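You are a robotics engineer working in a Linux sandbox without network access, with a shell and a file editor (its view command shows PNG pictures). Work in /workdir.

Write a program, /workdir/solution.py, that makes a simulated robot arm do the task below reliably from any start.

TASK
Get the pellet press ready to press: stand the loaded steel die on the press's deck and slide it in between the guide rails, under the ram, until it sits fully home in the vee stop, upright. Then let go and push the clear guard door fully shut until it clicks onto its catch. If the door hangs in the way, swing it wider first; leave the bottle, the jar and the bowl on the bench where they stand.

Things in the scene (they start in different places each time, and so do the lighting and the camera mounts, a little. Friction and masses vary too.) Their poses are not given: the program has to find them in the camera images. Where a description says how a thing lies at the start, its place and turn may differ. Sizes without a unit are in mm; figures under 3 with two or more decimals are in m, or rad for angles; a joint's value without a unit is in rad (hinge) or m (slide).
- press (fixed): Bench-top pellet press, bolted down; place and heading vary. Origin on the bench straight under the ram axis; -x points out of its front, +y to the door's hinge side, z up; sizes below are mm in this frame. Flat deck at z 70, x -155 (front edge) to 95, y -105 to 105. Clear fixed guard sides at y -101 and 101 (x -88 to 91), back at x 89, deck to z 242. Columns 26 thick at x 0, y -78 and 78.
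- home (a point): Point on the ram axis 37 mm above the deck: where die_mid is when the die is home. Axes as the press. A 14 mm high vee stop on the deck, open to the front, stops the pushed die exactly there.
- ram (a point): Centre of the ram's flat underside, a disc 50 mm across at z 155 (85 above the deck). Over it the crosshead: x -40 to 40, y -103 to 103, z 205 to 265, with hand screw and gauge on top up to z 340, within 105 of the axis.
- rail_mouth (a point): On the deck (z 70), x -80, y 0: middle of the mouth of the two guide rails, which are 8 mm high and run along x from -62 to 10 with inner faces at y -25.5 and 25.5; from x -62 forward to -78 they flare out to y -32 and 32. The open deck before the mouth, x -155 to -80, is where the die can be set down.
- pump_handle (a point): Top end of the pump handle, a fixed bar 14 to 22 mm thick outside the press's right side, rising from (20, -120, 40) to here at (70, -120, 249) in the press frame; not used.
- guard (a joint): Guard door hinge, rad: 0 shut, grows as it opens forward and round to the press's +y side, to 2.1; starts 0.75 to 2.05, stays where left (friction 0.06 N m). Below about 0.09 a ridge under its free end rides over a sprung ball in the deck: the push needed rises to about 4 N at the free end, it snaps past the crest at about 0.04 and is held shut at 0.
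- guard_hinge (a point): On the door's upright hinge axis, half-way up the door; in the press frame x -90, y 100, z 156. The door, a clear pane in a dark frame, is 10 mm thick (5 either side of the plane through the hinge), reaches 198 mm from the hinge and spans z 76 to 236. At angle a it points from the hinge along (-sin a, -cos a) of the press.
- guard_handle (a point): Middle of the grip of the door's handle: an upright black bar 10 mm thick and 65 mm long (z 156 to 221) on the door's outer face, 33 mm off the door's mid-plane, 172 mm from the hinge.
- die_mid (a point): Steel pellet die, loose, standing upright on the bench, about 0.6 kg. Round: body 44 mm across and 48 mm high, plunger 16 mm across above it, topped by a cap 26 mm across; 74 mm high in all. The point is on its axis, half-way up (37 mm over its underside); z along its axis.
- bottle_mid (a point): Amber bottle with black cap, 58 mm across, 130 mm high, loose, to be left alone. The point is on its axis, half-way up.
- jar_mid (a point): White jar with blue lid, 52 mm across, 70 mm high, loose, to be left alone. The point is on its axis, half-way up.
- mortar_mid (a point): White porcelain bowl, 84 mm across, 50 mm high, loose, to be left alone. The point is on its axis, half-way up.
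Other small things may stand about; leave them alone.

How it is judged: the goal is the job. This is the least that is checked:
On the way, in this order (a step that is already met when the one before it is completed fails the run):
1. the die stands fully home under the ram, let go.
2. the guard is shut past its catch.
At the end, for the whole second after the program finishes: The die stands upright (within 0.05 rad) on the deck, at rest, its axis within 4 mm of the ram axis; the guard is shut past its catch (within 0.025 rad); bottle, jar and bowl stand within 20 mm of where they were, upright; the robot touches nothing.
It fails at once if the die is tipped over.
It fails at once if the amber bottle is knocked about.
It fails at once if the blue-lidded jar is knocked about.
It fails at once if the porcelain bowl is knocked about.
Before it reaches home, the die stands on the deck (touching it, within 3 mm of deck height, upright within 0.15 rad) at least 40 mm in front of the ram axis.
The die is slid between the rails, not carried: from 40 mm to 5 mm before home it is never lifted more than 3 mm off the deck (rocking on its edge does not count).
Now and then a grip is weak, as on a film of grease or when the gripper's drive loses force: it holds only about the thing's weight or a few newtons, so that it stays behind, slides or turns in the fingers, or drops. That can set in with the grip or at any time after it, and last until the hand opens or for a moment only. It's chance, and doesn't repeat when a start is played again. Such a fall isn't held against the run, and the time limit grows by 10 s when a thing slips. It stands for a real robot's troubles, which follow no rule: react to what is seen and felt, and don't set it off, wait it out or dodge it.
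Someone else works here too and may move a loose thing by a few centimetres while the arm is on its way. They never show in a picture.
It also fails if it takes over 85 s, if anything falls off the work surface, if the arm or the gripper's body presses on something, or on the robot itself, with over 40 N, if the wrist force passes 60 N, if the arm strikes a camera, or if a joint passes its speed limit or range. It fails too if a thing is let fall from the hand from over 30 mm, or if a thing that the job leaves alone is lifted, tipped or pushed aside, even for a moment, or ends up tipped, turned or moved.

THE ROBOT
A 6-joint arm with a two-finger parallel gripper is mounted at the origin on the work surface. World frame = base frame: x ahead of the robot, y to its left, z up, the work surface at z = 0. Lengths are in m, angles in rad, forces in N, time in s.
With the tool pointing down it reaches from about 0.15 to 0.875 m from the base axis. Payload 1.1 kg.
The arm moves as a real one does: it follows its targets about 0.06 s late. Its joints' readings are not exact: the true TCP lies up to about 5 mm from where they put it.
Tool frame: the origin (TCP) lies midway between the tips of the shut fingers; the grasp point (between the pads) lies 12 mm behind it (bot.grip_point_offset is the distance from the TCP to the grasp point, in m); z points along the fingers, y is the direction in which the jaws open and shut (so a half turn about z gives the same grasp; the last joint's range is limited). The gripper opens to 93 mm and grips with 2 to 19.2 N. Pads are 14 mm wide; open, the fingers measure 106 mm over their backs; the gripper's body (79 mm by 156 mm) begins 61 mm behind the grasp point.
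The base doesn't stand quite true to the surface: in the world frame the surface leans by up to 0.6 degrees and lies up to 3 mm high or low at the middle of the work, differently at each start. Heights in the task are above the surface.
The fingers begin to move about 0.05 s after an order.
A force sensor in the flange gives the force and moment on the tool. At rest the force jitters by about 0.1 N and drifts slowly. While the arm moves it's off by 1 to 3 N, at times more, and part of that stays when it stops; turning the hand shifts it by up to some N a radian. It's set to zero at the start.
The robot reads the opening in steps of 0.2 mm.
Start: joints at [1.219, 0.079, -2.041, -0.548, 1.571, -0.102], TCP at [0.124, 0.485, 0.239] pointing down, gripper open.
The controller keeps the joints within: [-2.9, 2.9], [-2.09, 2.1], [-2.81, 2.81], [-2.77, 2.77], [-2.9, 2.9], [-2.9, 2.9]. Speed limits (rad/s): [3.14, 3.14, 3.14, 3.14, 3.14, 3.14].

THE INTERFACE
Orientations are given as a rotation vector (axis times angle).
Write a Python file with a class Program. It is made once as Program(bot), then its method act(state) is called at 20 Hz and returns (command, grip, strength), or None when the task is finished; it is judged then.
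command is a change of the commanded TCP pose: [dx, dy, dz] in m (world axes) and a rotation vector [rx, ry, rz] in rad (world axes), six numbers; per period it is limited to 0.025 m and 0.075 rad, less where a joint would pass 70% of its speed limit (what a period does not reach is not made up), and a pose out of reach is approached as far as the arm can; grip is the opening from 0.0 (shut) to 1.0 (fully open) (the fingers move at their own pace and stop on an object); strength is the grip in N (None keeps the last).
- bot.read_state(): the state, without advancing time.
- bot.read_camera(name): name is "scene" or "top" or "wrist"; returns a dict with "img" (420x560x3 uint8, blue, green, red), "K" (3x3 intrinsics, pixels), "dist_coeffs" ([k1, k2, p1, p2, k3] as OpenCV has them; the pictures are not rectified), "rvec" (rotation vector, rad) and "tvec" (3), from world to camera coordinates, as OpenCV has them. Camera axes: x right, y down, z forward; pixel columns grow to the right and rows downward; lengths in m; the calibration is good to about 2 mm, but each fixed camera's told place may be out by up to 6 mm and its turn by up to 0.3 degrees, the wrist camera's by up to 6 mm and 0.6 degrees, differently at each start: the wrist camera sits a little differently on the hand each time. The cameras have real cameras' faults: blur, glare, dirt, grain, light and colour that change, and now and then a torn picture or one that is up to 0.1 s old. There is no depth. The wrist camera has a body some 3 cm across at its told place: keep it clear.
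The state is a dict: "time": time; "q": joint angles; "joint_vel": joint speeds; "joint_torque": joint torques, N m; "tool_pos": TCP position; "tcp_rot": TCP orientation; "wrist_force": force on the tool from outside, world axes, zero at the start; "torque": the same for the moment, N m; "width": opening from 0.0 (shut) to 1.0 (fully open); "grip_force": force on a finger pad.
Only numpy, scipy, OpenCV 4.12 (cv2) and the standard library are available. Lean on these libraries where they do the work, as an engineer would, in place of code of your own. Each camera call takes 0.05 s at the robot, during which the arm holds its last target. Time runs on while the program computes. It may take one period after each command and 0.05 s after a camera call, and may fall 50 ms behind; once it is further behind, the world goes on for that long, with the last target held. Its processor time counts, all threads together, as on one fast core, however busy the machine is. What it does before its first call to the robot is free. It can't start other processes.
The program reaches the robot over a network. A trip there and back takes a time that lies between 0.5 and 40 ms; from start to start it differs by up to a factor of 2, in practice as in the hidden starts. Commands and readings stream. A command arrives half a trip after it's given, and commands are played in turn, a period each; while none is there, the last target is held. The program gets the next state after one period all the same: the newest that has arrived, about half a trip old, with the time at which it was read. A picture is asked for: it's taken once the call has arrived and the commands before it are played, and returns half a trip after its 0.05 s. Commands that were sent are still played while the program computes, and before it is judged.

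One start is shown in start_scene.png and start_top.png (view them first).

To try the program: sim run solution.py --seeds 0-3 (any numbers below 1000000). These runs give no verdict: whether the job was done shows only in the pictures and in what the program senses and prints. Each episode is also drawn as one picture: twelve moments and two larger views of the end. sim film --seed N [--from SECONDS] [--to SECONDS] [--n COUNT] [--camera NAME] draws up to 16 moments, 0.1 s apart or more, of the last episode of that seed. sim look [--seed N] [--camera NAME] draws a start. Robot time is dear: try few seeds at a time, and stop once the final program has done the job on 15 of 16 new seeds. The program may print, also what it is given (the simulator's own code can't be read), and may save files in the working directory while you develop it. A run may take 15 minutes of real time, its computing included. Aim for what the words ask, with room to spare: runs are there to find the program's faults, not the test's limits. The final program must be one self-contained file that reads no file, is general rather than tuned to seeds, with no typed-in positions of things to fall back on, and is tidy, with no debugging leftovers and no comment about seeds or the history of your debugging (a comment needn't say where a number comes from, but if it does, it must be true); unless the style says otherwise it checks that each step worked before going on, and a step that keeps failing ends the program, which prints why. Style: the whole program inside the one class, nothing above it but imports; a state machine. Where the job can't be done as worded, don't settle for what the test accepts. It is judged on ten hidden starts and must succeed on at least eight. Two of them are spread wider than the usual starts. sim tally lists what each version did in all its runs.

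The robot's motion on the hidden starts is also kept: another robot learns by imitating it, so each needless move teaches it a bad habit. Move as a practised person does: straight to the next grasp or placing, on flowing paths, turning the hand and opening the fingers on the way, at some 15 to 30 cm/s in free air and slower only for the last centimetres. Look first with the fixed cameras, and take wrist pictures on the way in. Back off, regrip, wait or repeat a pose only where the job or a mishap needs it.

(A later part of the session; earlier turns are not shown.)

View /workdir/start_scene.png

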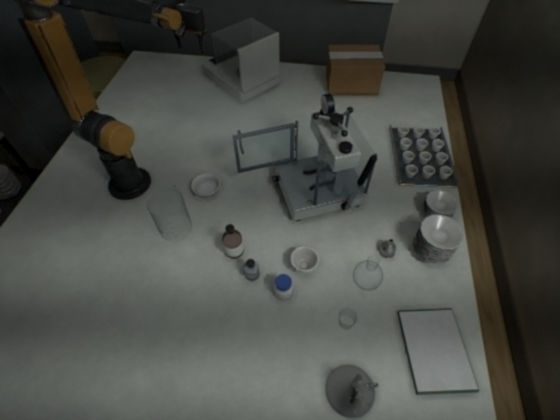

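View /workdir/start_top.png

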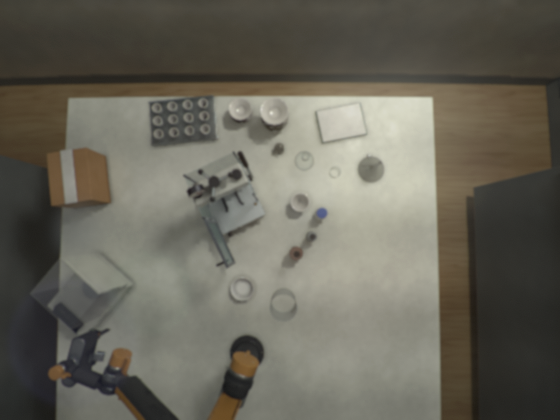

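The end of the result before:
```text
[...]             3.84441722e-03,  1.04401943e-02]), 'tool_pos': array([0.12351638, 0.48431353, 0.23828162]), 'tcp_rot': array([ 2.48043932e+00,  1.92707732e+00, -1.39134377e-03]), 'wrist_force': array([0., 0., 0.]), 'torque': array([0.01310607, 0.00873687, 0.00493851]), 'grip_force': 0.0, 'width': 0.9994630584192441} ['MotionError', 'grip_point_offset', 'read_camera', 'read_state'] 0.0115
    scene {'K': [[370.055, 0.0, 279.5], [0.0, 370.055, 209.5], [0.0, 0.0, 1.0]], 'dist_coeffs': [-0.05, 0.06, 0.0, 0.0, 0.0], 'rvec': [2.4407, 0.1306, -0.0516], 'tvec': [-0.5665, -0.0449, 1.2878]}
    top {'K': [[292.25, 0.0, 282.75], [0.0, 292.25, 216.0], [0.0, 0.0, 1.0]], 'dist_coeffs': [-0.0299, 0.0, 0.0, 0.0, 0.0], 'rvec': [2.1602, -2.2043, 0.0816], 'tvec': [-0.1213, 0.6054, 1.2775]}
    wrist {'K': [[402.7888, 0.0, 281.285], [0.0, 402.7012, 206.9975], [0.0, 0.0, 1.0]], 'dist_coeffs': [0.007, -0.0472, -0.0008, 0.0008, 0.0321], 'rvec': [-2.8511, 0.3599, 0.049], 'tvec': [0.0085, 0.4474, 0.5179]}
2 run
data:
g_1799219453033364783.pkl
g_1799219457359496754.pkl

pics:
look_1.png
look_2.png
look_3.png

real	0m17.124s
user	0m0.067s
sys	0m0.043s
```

```bash
cd /workdir; sed -i '/for n in .*wrist.*:$/{x;s/^/x/;/xx/{x;N;d};x}' grab.py; sed -i "s/print(f, st.*/print(f)/" grab.py; cat grab.py; mv data/g_1799219457359496754.pkl data/s0.pkl;  mv data/g_1799219453033364783.pkl data/s1.pkl
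cat > ren.py <<'E'
import sys,re,os
seed=None
for l in sys.stdin:
    m=re.match(r'seed (\d+)',l)
    if m: seed=m.group(1)
    m=re.search(r'(/workdir/data/(\w)_\d+\.pkl)',l)
    if m and os.path.exists(m.group(1)):
        os.rename(m.group(1),'/workdir/data/%s%s.pkl'%({'g':'s'}.get(m.group(2),m.group(2)),seed)); continue
    print(l,end='')
E
time sim run grab.py --seeds 2-23 | python3 ren.py | tail -3; ls data
```

```text
import numpy as np, pickle, time, os
class Program:
    def __init__(s,bot):
        s.bot=bot
    def act(s,st):
        d={'state':st}
        for n in ['scene','top','wrist']:
            d[n]=[s.bot.read_camera(n) for _ in range(2)]
        k=len(os.listdir('/workdir/data'))
        f='/workdir/data/g_%d.pkl'%time.time_ns()
        pickle.dump(d,open(f,'wb'))
        print(f)
        return None
  peaks (forces smoothed over 0.04 s; joint_speed as a share of its limit): {'wrist_N': 0.02, 'joint_speed': 0.0}
  printed:
22 run
s0.pkl
s1.pkl
s10.pkl
s11.pkl
s12.pkl
s13.pkl
s14.pkl
s15.pkl
s16.pkl
s17.pkl
s18.pkl
s19.pkl
s2.pkl
s20.pkl
s21.pkl
s22.pkl
s23.pkl
s3.pkl
s4.pkl
s5.pkl
s6.pkl
s7.pkl
s8.pkl
s9.pkl

real	1m34.851s
user	0m0.074s
sys	0m0.041s
```

```bash
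cd /workdir; cat > u.py <<'E'
import numpy as np, cv2, pickle
from scipy.spatial.transform import Rotation as R
np.set_printoptions(precision=4,suppress=True,linewidth=160)
def load(s,p='s'): return pickle.load(open(f'/workdir/data/{p}{s}.pkl','rb'))
def mont(ims,c):
    ims=list(ims)
    while len(ims)%c: ims.append(np.zeros_like(ims[0]))
    return np.vstack([np.hstack(ims[i:i+c]) for i in range(0,len(ims),c)])
def campos(c):
    Rm=cv2.Rodrigues(np.array(c['rvec'],float))[0]; return -Rm.T@np.array(c['tvec']),Rm
E
python3 -c "
from u import *
for s in range(6):
    d=load(s)
    for n in ['scene','top']: print(n,campos(d[n][0])[0],end=' ')
    p,Rm=campos(d['wrist'][0]); T=R.from_rotvec(d['state']['tcp_rot']).as_matrix()
    print(T.T@(p-d['state']['tool_pos']))
print(T, T.T@Rm.T)
for n,sl in [('scene',np.s_[70:370,130:430]),('top',np.s_[100:330,150:400])]:
  ims=[]
  for s in range(24):
    im=load(s)[n][0]['img'][sl].copy(); cv2.putText(im,str(s),(3,15),0,.5,(0,0,255)); ims.append(im)
  cv2.imwrite(f'm_{n}.png',mont(ims,6))
"
```

View /workdir/m_scene.png

View /workdir/m_top.png

```text
scene [ 0.6484 -0.7805  0.9938] top [ 0.5113 -0.1522  1.3003] [ 0.0693 -0.0076 -0.1418]
scene [ 0.6589 -0.7958  0.956 ] top [ 0.5045 -0.1337  1.3194] [ 0.0692 -0.0076 -0.1419]
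scene [ 0.6658 -0.7756  0.9756] top [ 0.5027 -0.1267  1.3234] [ 0.0692 -0.0076 -0.1419]
scene [ 0.657  -0.787   0.9782] top [ 0.5049 -0.1381  1.3219] [ 0.0693 -0.0076 -0.1418]
scene [ 0.6701 -0.7574  0.985 ] top [ 0.5024 -0.1452  1.3257] [ 0.0692 -0.0076 -0.1419]
scene [ 0.6547 -0.7955  0.9741] top [ 0.5038 -0.1338  1.309 ] [ 0.0692 -0.0076 -0.1419]
[[ 0.2472  0.969  -0.0007]
 [ 0.969  -0.2472 -0.002 ]
 [-0.0021 -0.0002 -1.    ]] [[-0.0014 -0.9642 -0.2653]
 [ 1.     -0.0013 -0.0004]
 [ 0.     -0.2653  0.9642]]
```

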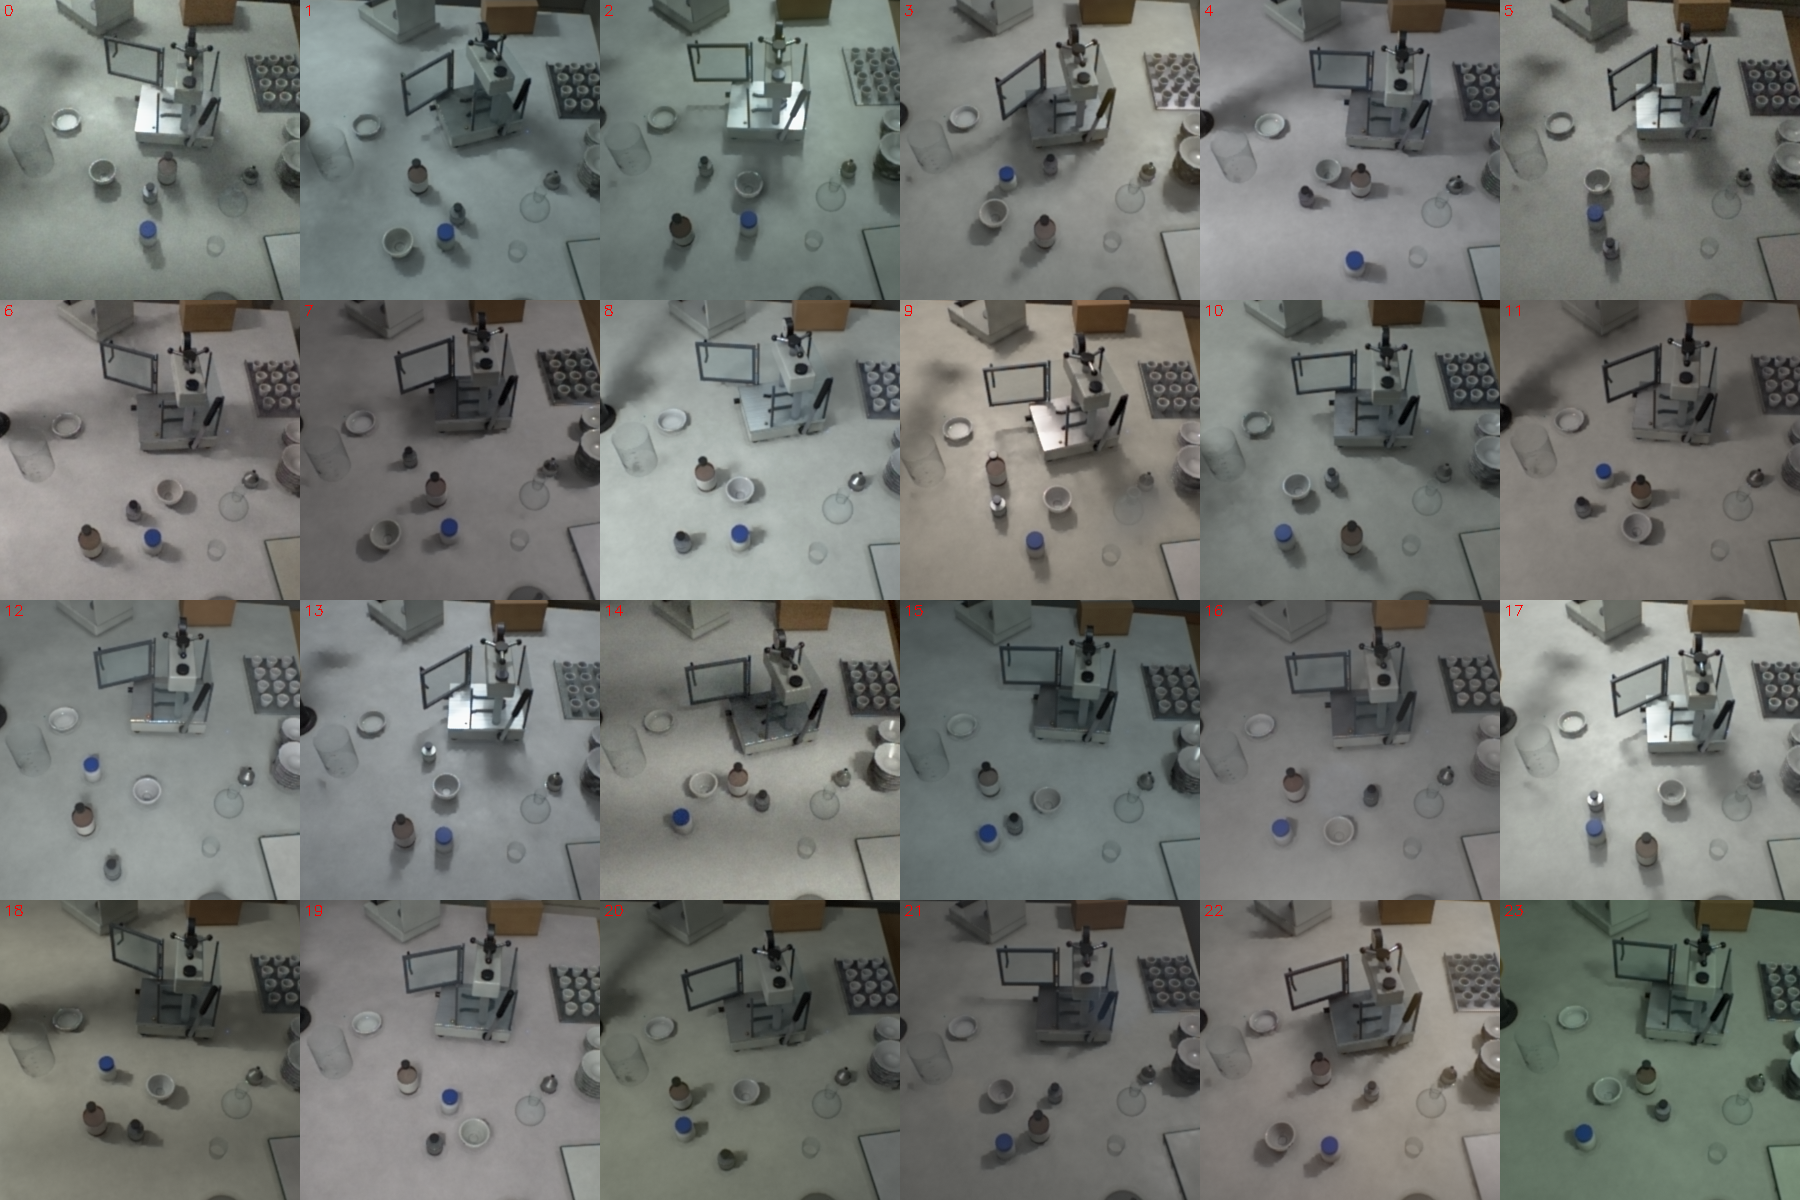

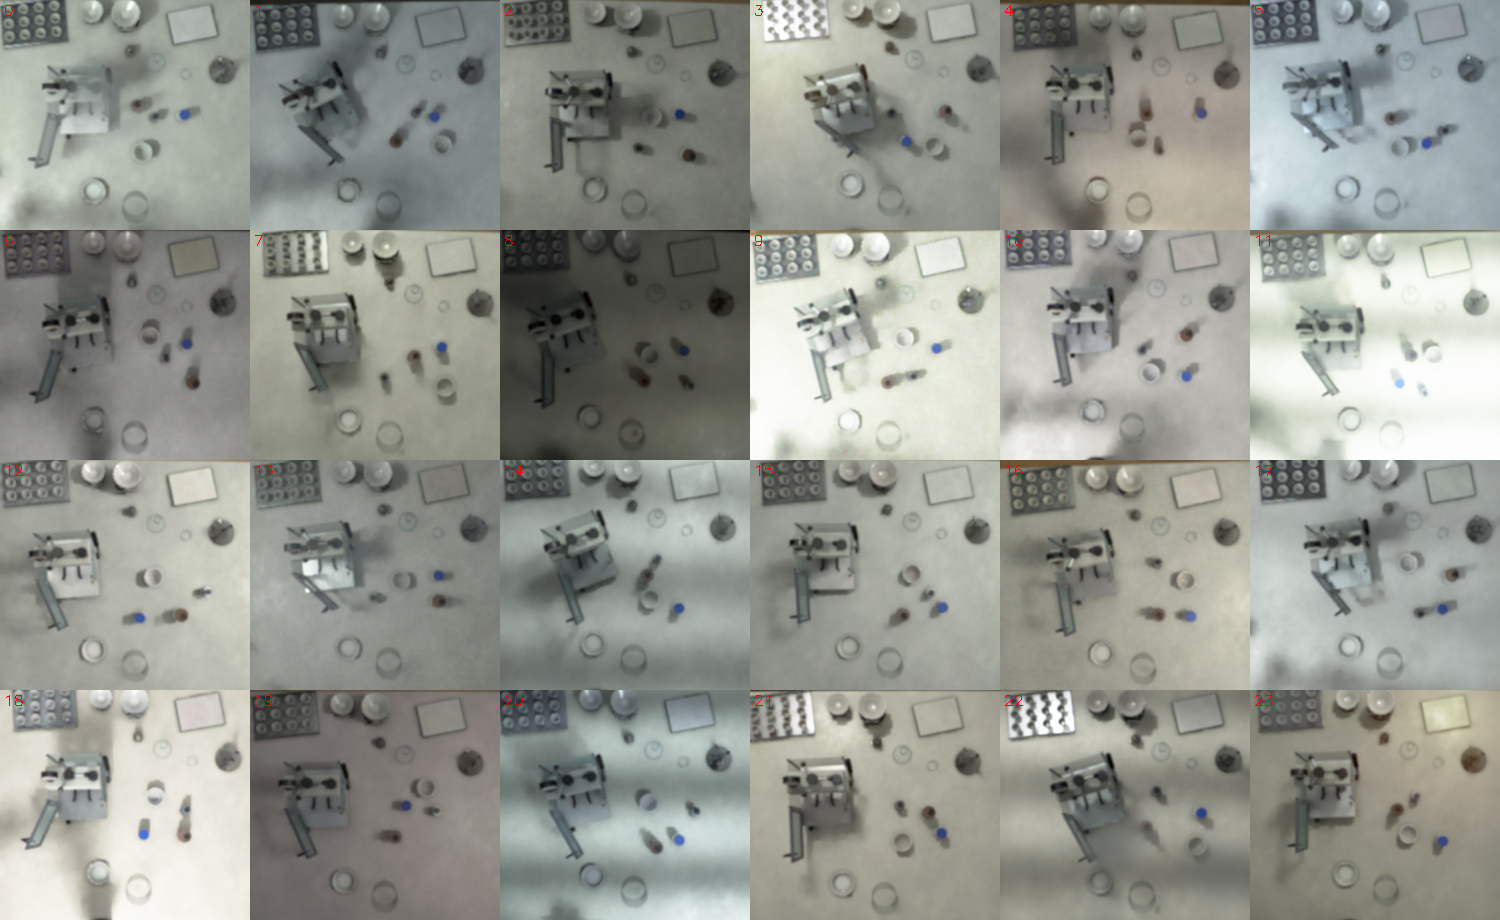

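```bash
cd /workdir; python3 -c "
from u import *
ims=[]
for s in [4,8,19]:
    d=load(s)
    im=np.mean([c['img'] for c in d['scene']],0)[80:250,210:380]; im=np.clip(im*230/np.percentile(im,99),0,255).astype('u1')
    ims.append(cv2.resize(im,(680,680),interpolation=cv2.INTER_CUBIC))
for s in [4,8,19]:
    d=load(s)
    im=np.mean([c['img'] for c in d['top']],0)[140:290,160:310]; im=np.clip(im*230/np.percentile(im,99),0,255).astype('u1')
    ims.append(cv2.resize(im,(680,680),interpolation=cv2.INTER_CUBIC))
cv2.imwrite('a.png',mont(ims,3))
cv2.imwrite('b.png',mont([load(s)['wrist'][0]['img'][210:] for s in range(18)],3))
"
```

View /workdir/a.png

View /workdir/b.png

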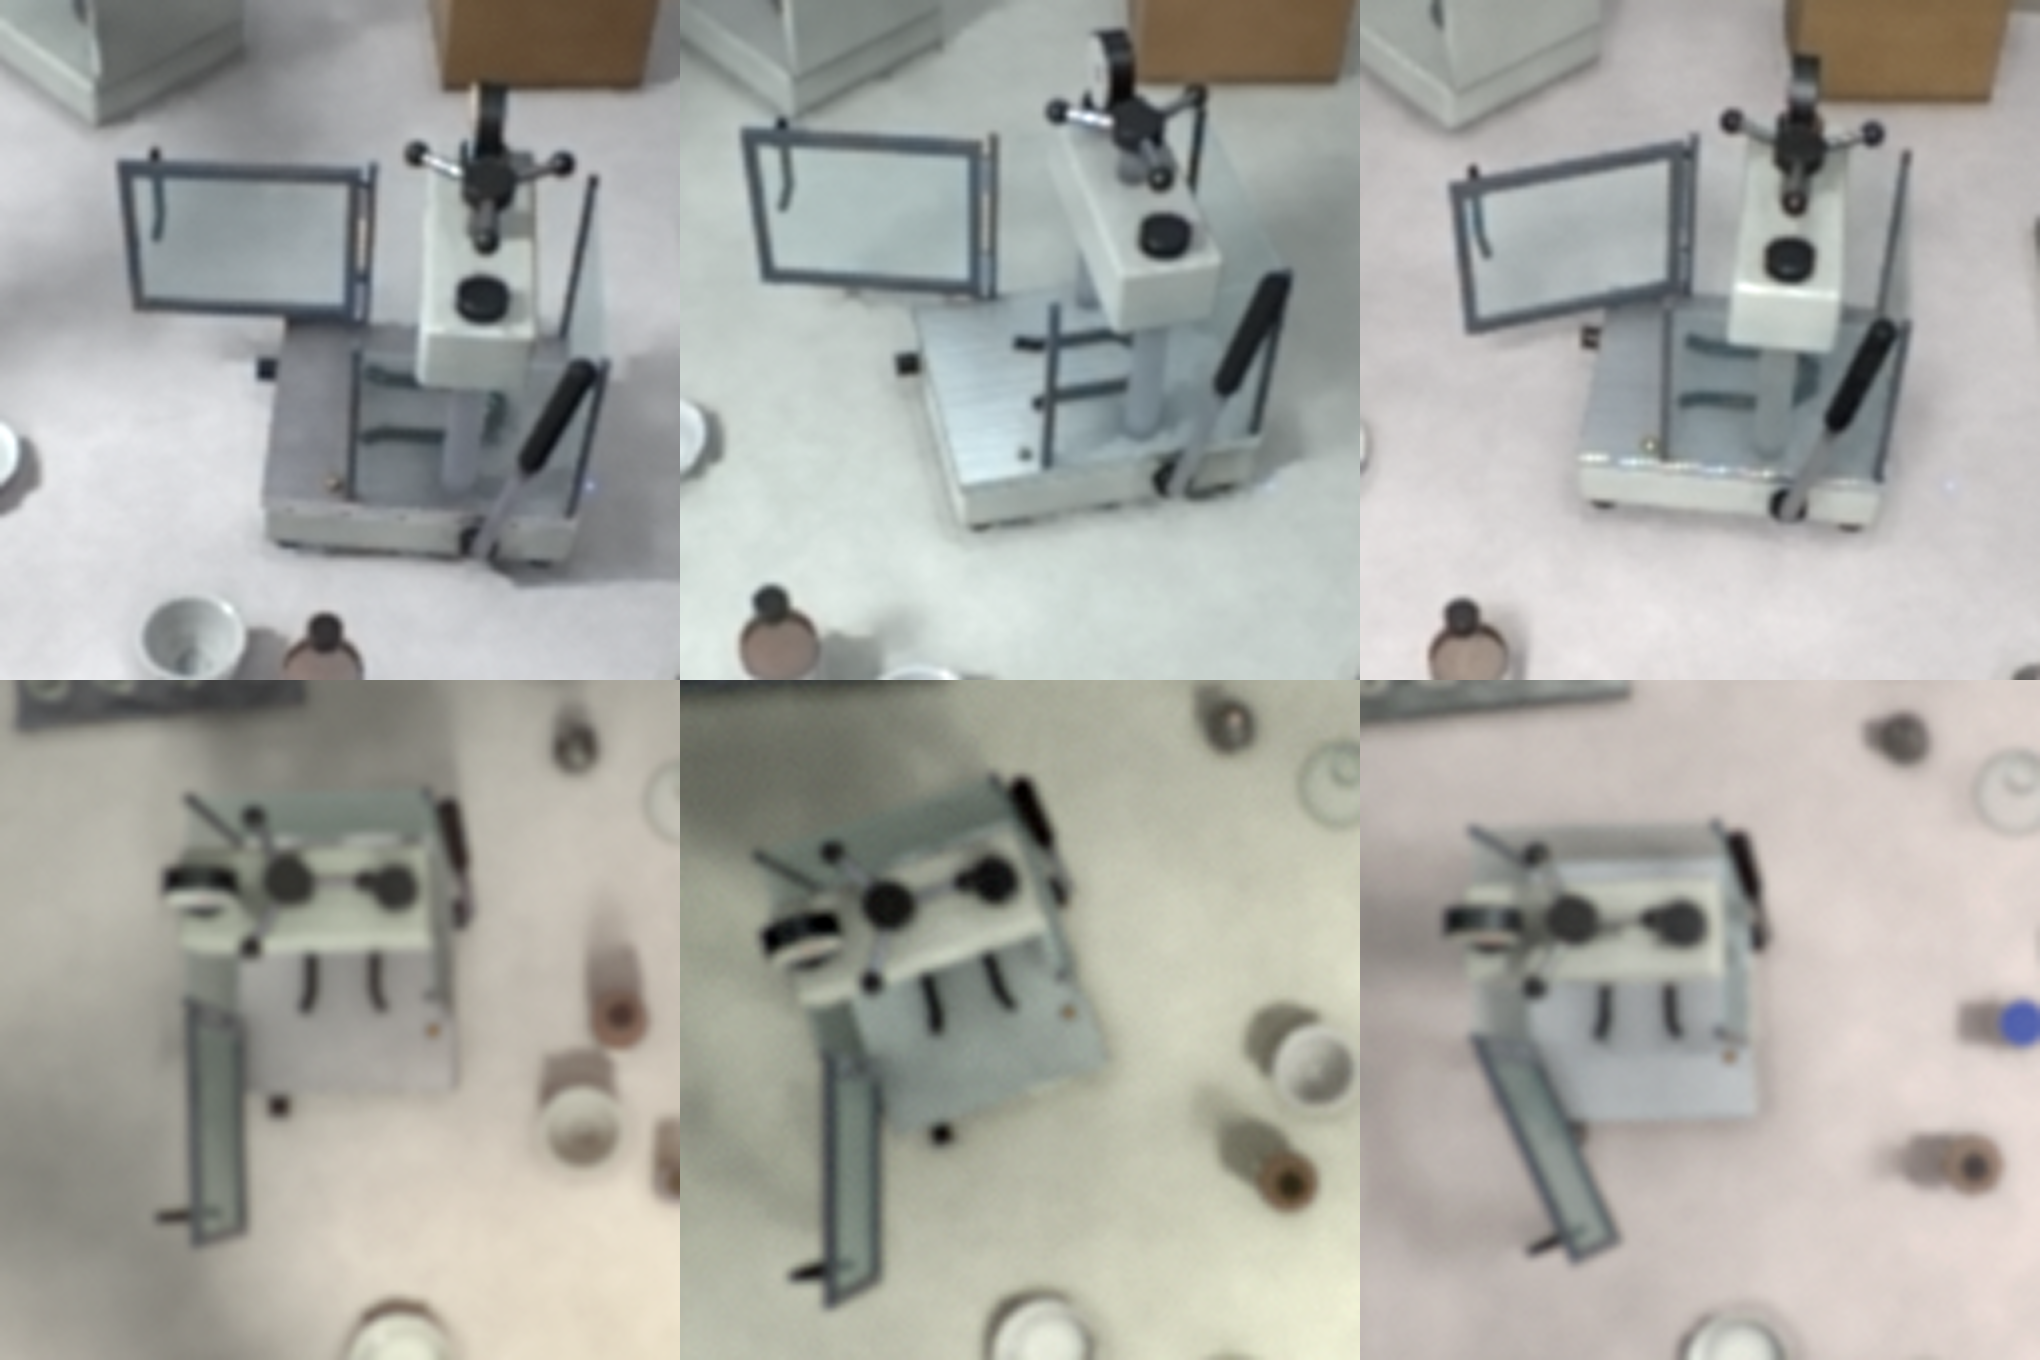

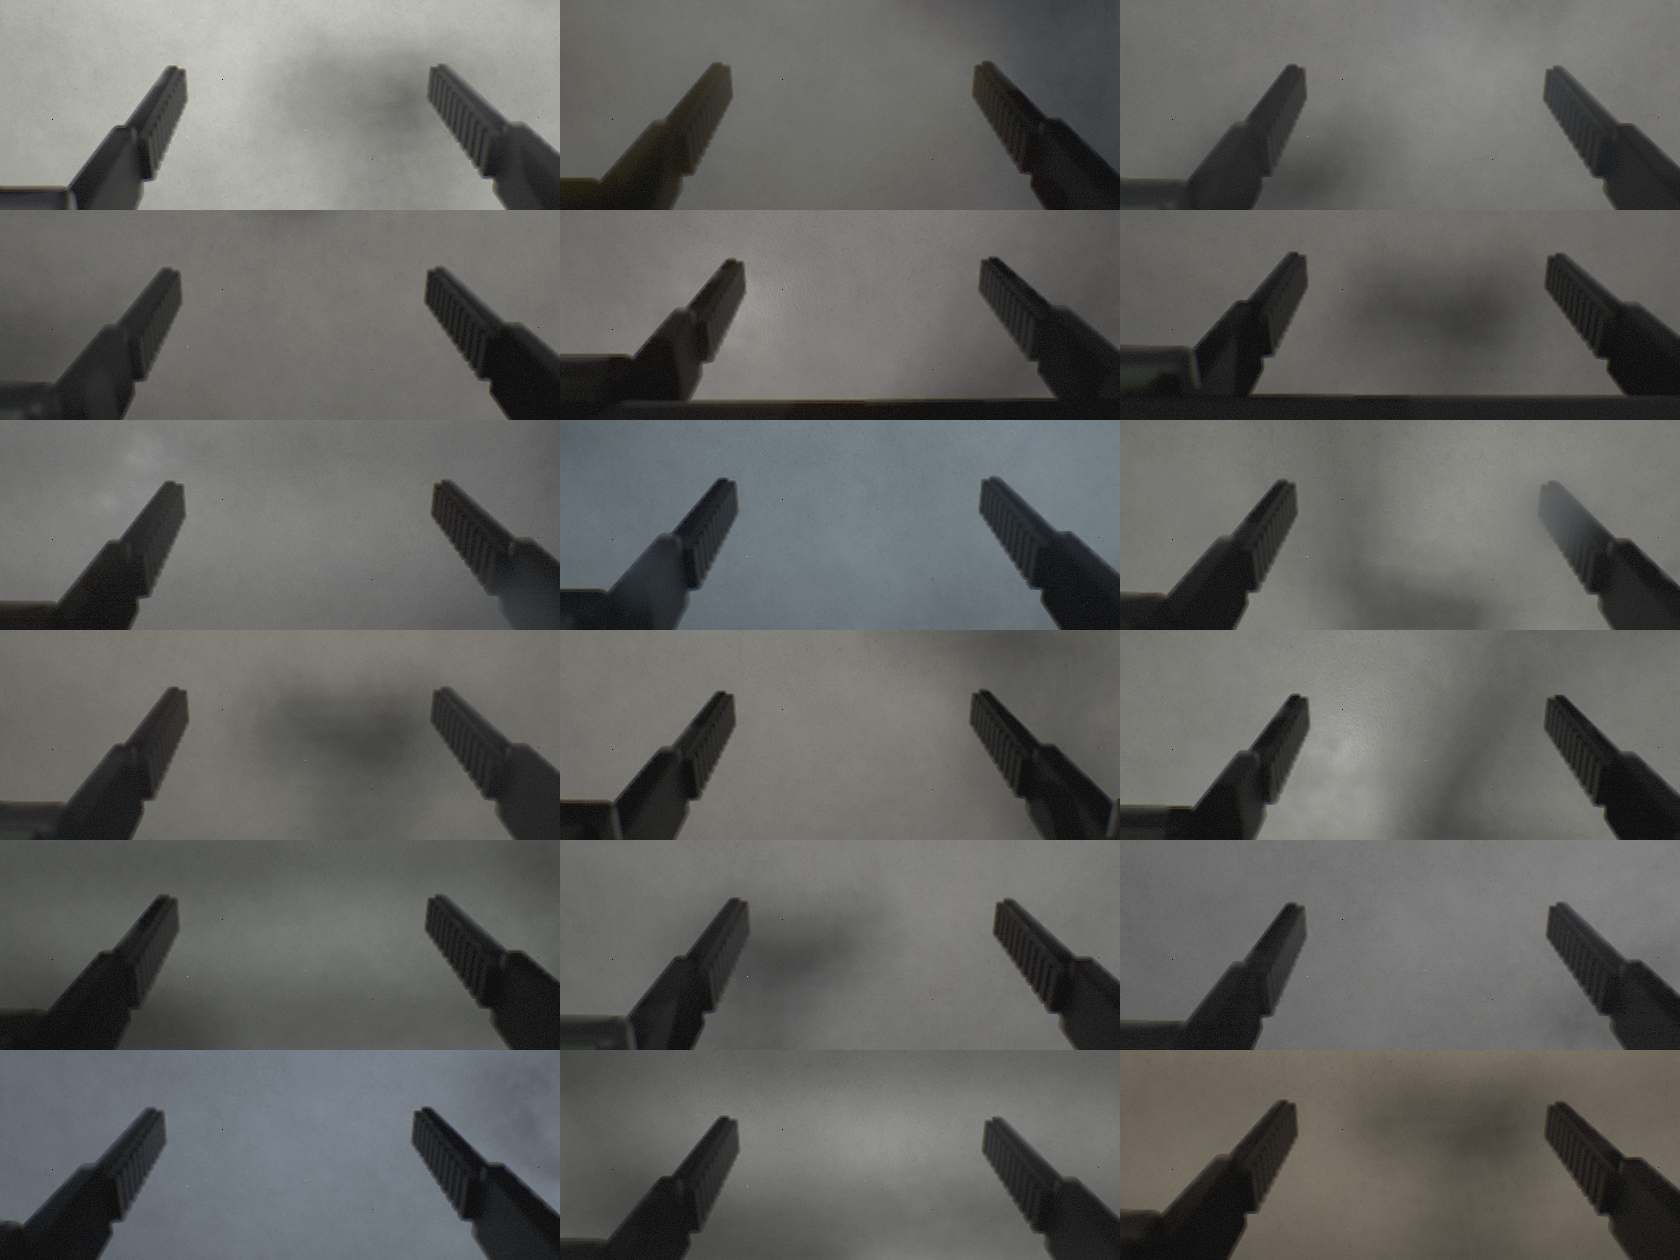

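```bash
cd /workdir; cat >> u.py <<'E'
def proj(c,P):
    P=np.asarray(P,float); Rm=cv2.Rodrigues(np.array(c['rvec'],float))[0]
    Q=P@Rm.T+np.array(c['tvec']); x=Q[...,0]/Q[...,2]; y=Q[...,1]/Q[...,2]
    k1,k2,p1,p2,k3=c['dist_coeffs']; r=x*x+y*y; f=1+r*(k1+r*(k2+r*k3)); K=np.array(c['K'])
    return np.stack([K[0,0]*(x*f+2*p1*x*y+p2*(r+2*x*x))+K[0,2],K[1,1]*(y*f+p1*(r+2*y*y)+2*p2*x*y)+K[1,2]],-1)
def ray(c,uv):
    o,Rm=campos(c); n=cv2.undistortPoints(np.array(uv,float).reshape(-1,1,2),np.array(c['K']),np.array(c['dist_coeffs']))[0,0]
    d=Rm.T@np.r_[n,1]; return o,d/np.linalg.norm(d)
def tri(obs):
    A=0;b=0
    for o,d in obs:
        M=np.eye(3)-np.outer(d,d);A=A+M;b=b+M@o
    return np.linalg.solve(A,b)
def Rz(a): c,s=np.cos(a),np.sin(a); return np.array([[c,-s,0],[s,c,0],[0,0,1]])
E
python3 -c "
from u import *
d=load(4)
def T(a,b): return tri([ray(d['scene'][0],[210+(a[0]+.5)/4-.5,80+(a[1]+.5)/4-.5]),ray(d['top'][0],[160+(b[0]+.5)*150/680-.5,140+(b[1]-680+.5)*150/680-.5])])
def T(a,b): return tri([ray(d['scene'][0],[210+(a[0]+.5)/4-.5,80+(a[1]+.5)/4-.5]),ray(d['top'][0],[160+(b[0]+.5)*150/680-.5,140+(b[1]-680+.5)*150/680-.5])])
for n,a,b in [('hub',(488,180),(288,880)),('knob',(482,297),(394,888)),('ball1',(417,153),(250,946)),('ball2',(563,163),(254,817)),('ball3',(486,240),(368,882)),('postBL',(594,178),(188,797)),('postFR',(357,352),(432,996)),('pump',(582,372),(447,806)),('valve',(266,369),(279,1106)),('brass',(335,483),(433,1030)),('railL',(366,373),(307,1008)),('railR',(364,437),(381,1008)),('doortip',(122,162),(195,1243)),('gauge',(488,100),(202,885)),('deckFR',(262,503),(457,1088))]:
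    print(n,T(a,b))
"
```

```text
hub [0.6946 0.0786 0.3217]
knob [0.6971 0.0022 0.2818]
ball1 [0.6432 0.1071 0.3184]
ball2 [0.7456 0.1076 0.3184]
ball3 [0.6951 0.0172 0.3197]
postBL [0.778  0.1803 0.2506]
postFR [ 0.6144 -0.026   0.2467]
pump [ 0.7697 -0.0365  0.257 ]
valve [0.5244 0.1416 0.0475]
brass [ 0.5994 -0.0094  0.0816]
railL [0.6154 0.1086 0.088 ]
railR [0.6185 0.0397 0.0843]
doortip [0.4097 0.1627 0.2462]
gauge [0.6879 0.1391 0.344 ]
deckFR [ 0.5446 -0.0327  0.0769]
```

```bash
cd /workdir; cat > p1.py <<'E'
from u import *
import time
from scipy.ndimage import map_coordinates
from scipy.optimize import minimize
def line(a,b,n): return np.linspace(a,b,n)/1000
PRESS=np.vstack([line((-86,-101,110),(-86,-101,230),7),line((-86,101,110),(-86,101,230),7),line((88,-101,110),(88,-101,230),4),line((88,101,150),(88,101,230),5),
 line((-62,29,75),(-26,29,75),4),line((-62,-29,75),(-26,-29,75),4),line((-72,33,75),(-72,-33,75),2),
 line((51,-120,170),(65,-120,230),4),line((0,-78,275),(0,-78,275),3),line((0,0,315),(0,0,315),3),line((52,30,315),(-52,30,315),2),line((0,-60,315),(0,-60,315),1),line((-168,68,40),(-168,68,40),2)])
def door(a):
    rz=np.vstack([line((20,81),(193,81),12),line((20,231),(193,231),12),line((193,95),(193,217),8)])
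    a=np.asarray(a)[...,None]
    return np.stack([-.09-rz[:,0]*np.sin(a),.1-rz[:,0]*np.cos(a),rz[:,1]+0*a],-1)
def dark(c,k=11):
    g=np.log(cv2.GaussianBlur(c['img'].astype('f4').mean(2),(0,0),.7)+5)
    b=cv2.morphologyEx(g,cv2.MORPH_BLACKHAT,cv2.getStructuringElement(cv2.MORPH_ELLIPSE,(k,k)))
    b=np.tanh(b/.6)
    return b-cv2.GaussianBlur(b,(0,0),5)
def samp(m,uv): return map_coordinates(m,[uv[...,1],uv[...,0]],order=1,mode='nearest')
def W(p,P): return P@Rz(p[2]).T+[p[0],p[1],0]
def find(cams):
    maps=[dark(c) for c in cams]
    st=.006; xs=np.arange(.1,1.15,st); ys=np.arange(-.6,.7,st); M=36
    X,Y=np.meshgrid(xs,ys,indexing='ij')
    zs=np.round(PRESS[:,2],3); sl={}
    bl=[cv2.GaussianBlur(m,(0,0),1.2) for m in maps]
    for z in set(zs):
        sl[z]=0
        for c,m in zip(cams,bl):
            uv=proj(c,np.dstack([X,Y,X*0+z])).astype('f4'); sl[z]=sl[z]+cv2.remap(m,uv,None,1)
    res=[]
    for h in np.arange(-1.2,1.2,.05):
        o=np.round((PRESS@Rz(h).T)[:,:2]/st).astype(int)+M
        S=sum(sl[z][i:i+len(xs)-2*M,j:j+len(ys)-2*M] for (i,j),z in zip(o,zs))
        i,j=np.unravel_index(S.argmax(),S.shape); res.append((S[i,j]/len(zs),xs[i+M],ys[j+M],h))
    res.sort(reverse=True); p=np.array(res[0][1:])
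    alt=[r for r in res if np.hypot(*(np.array(r[1:3])-p[:2]))>.04][0]
    A=np.arange(-.1,2.2,.02); D=W(p,door(A))
    s=sum(samp(m,proj(c,D)).mean(1) for c,m in zip(cams,bl)); a=A[s.argmax()]
    def cost(v):
        P=W(v[:3]*[.01,.01,.05]+p,np.vstack([PRESS,door(a+.05*v[3])]))
        return -sum(samp(m,proj(c,P+[0,0,v[4]*.01])+sg*v[5:7]).mean() for c,m,sg in zip(cams,maps,[1,-1]))+.003*(v[5:]**2).sum()+.05*v[4]**2
    r=minimize(cost,np.zeros(7),method='BFGS',options=dict(eps=.03,maxiter=15))
    v=r.x
    return v[:3]*[.01,.01,.05]+p,a+.05*v[3],v[4:],res[0][0],alt[0],s.max(),r.fun
if __name__=='__main__':
    ims=[];out={}
    for s in range(24):
        d=load(s);cams=[d['scene'][0],d['top'][0]]
        t=time.time();r=find(cams);print(s,*[np.round(x,3) for x in r],round(time.time()-t,2)); out[s]=r
        P=W(r[0],np.vstack([PRESS,door(r[1])]))
        if s<12:
          for c,sg in zip(cams,[1,-1]):
            uv=proj(c,P+[0,0,r[2][0]*.01])+sg*r[2][1:]; o=(uv.mean(0)-75).astype(int)
            im=cv2.resize(c['img'][o[1]:o[1]+150,o[0]:o[0]+150],(300,300),interpolation=2)
            for q in (uv-o+.5)*2-.5: cv2.circle(im,tuple(np.round(q).astype(int)),1,(0,0,255),-1)
            ims.append(im)
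    cv2.imwrite('a.png',mont(ims,6)); pickle.dump(out,open('press.pkl','wb'))
E
python3 p1.py
```

View /workdir/a.png

```text
0 [ 0.685  0.066 -0.005] 1.802 [ 0.136 -1.127  0.236] 0.362 0.147 0.368 -0.566 0.62
1 [0.676 0.121 0.434] 1.176 [-0.478  1.256  0.111] 0.455 0.211 0.391 -0.637 0.23
2 [0.666 0.066 0.031] 1.542 [ 0.122 -1.012  0.348] 0.441 0.203 0.47 -0.679 0.23
3 [0.651 0.053 0.257] 0.849 [-0.184  0.106  0.041] 0.527 0.268 0.43 -0.638 0.45
4 [0.696 0.081 0.035] 1.571 [ 0.252 -0.613 -0.047] 0.539 0.225 0.383 -0.694 0.22
5 [0.69  0.104 0.133] 0.82 [-0.088 -0.169  0.613] 0.546 0.191 0.531 -0.75 0.39
6 [0.68  0.066 0.173] 2.049 [ 0.068 -0.228 -1.153] 0.568 0.207 0.4 -0.743 0.42
7 [0.681 0.11  0.094] 1.124 [ 0.039 -0.368 -0.822] 0.541 0.22 0.335 -0.705 0.47
8 [0.672 0.113 0.353] 1.879 [-0.413  1.177 -0.217] 0.523 0.178 0.48 -0.781 0.38
9 [0.698 0.07  0.341] 1.674 [ 0.097 -1.509  0.894] 0.459 0.19 0.448 -0.697 0.54
10 [0.705 0.055 0.064] 1.439 [ 0.127 -0.364 -0.958] 0.533 0.197 0.45 -0.719 0.51
11 [0.649 0.078 0.02 ] 0.944 [-0.423  0.729  0.769] 0.426 0.208 0.428 -0.648 0.43
12 [0.661 0.115 0.078] 1.21 [-0.311  1.383  1.003] 0.426 0.184 0.242 -0.612 0.21
13 [0.694 0.112 0.117] 0.852 [-0.082 -0.382  1.185] 0.492 0.2 0.446 -0.711 0.59
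14 [0.687 0.075 0.383] 1.583 [-0.157 -0.08   0.075] 0.49 0.184 0.411 -0.608 0.44
15 [0.684 0.104 0.013] 1.486 [-0.157  0.605  0.064] 0.516 0.2 0.444 -0.693 0.48
16 [0.682 0.069 0.142] 1.549 [-0.113  0.176 -1.339] 0.43 0.175 0.418 -0.592 0.42
17 [0.691 0.055 0.173] 1.036 [-0.241  1.111 -0.402] 0.489 0.224 0.566 -0.756 0.4
18 [0.674 0.096 0.04 ] 2.027 [-0.23   0.546 -0.485] 0.531 0.183 0.427 -0.686 0.47
19 [0.668 0.121 0.022] 1.149 [ 0.069 -1.037  1.157] 0.488 0.187 0.437 -0.678 0.21
20 [0.667 0.074 0.239] 1.297 [-0.311  0.362 -0.012] 0.511 0.192 0.39 -0.704 0.37
21 [0.691 0.094 0.02 ] 1.561 [ 0.109 -0.153  0.421] 0.471 0.178 0.511 -0.694 0.43
22 [0.667 0.056 0.287] 1.343 [-0.163 -0.613  0.279] 0.576 0.185 0.399 -0.706 0.65
23 [0.685 0.089 0.039] 1.599 [ 0.058 -0.582 -0.221] 0.542 0.193 0.425 -0.692 0.53
```

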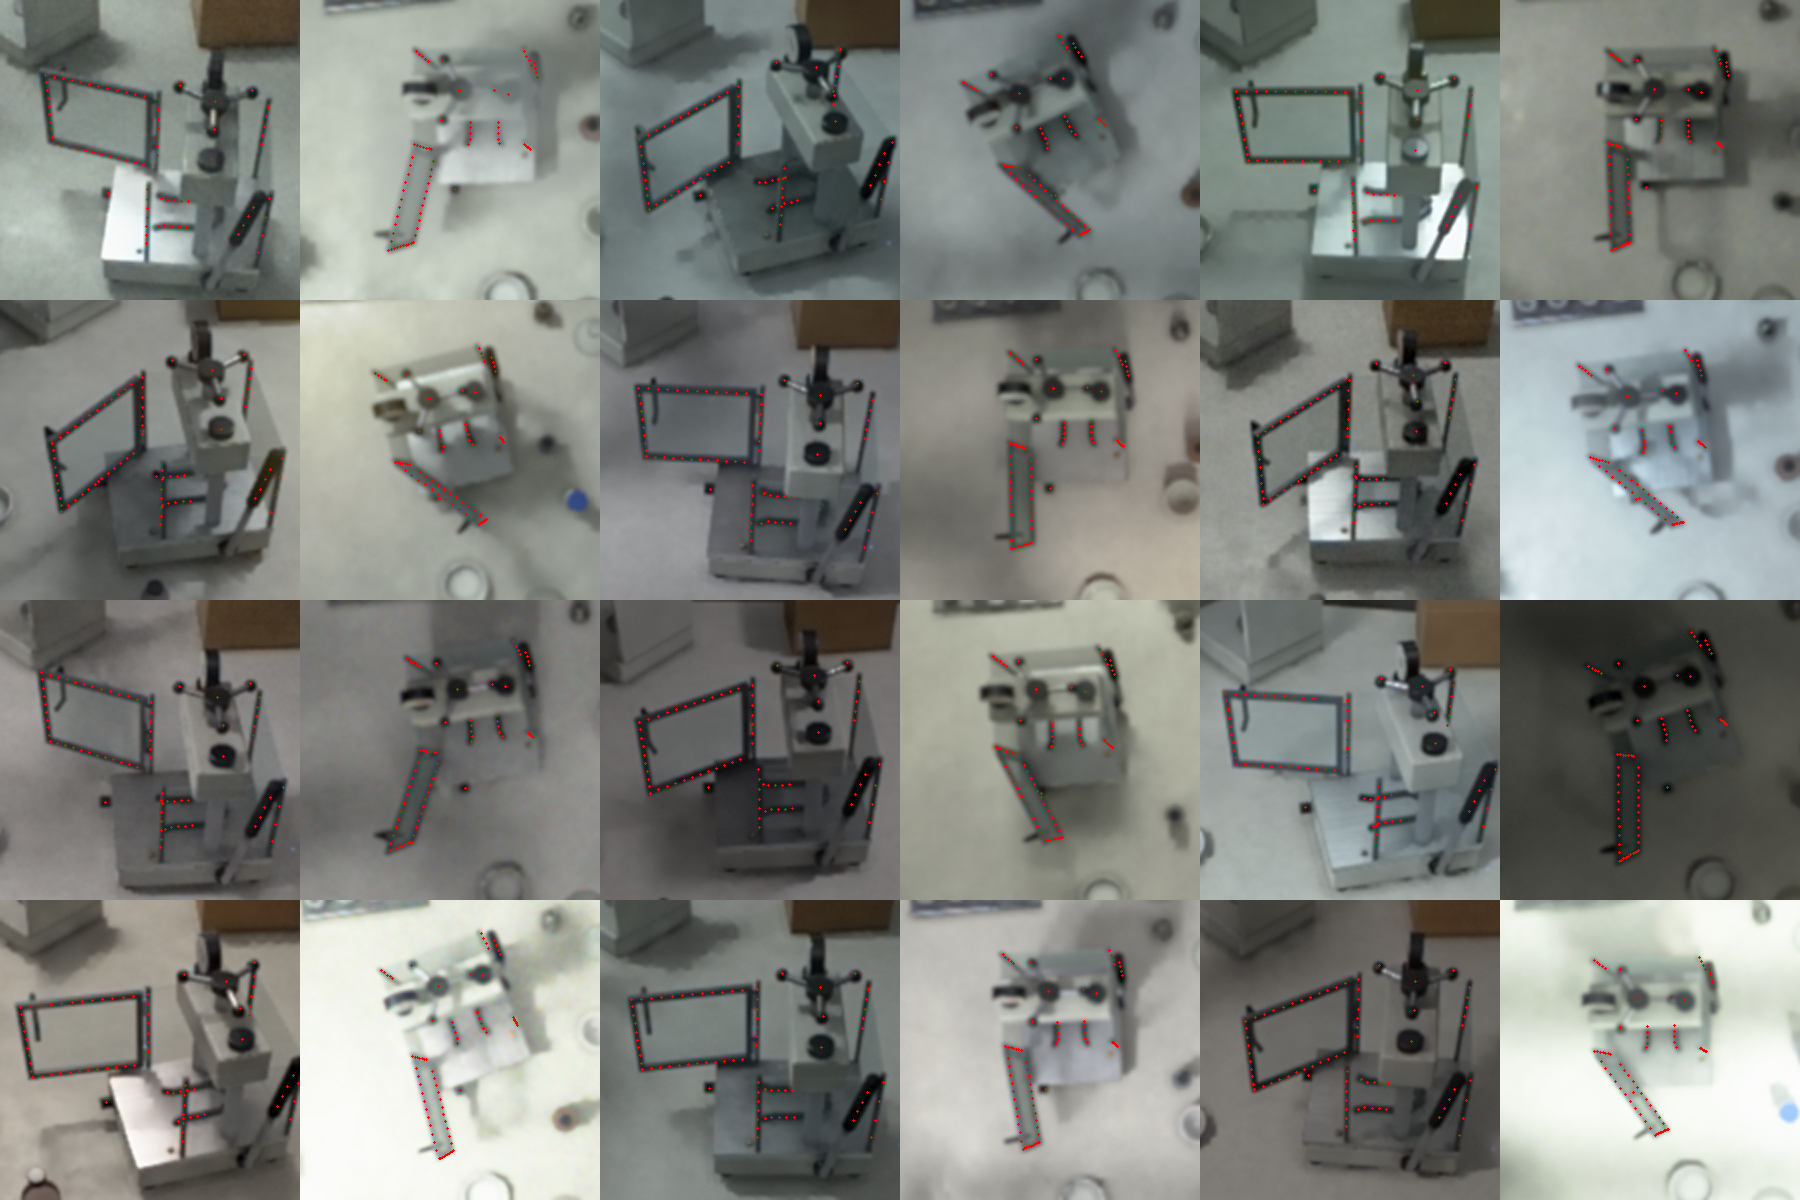

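```bash
cd /workdir; python3 -c "
from u import *
ims=[]
for s in [0,1,5,9,12,13,17,22]:
    d=load(s)
    im=d['scene'][0]['img'][200:360,190:410]; im=np.clip(im*230./np.percentile(im,99),0,255).astype('u1')
    ims.append(cv2.resize(im,(495,360),interpolation=cv2.INTER_CUBIC))
for s in [0,1,5,9,12,13,17,22]:
    d=load(s)
    im=d['top'][0]['img'][170:279,240:390]; im=np.clip(im*230./np.percentile(im,99),0,255).astype('u1')
    ims.append(cv2.resize(im,(495,360),interpolation=cv2.INTER_CUBIC))
cv2.imwrite('a.png',mont(ims,4))
"
```

View /workdir/a.png

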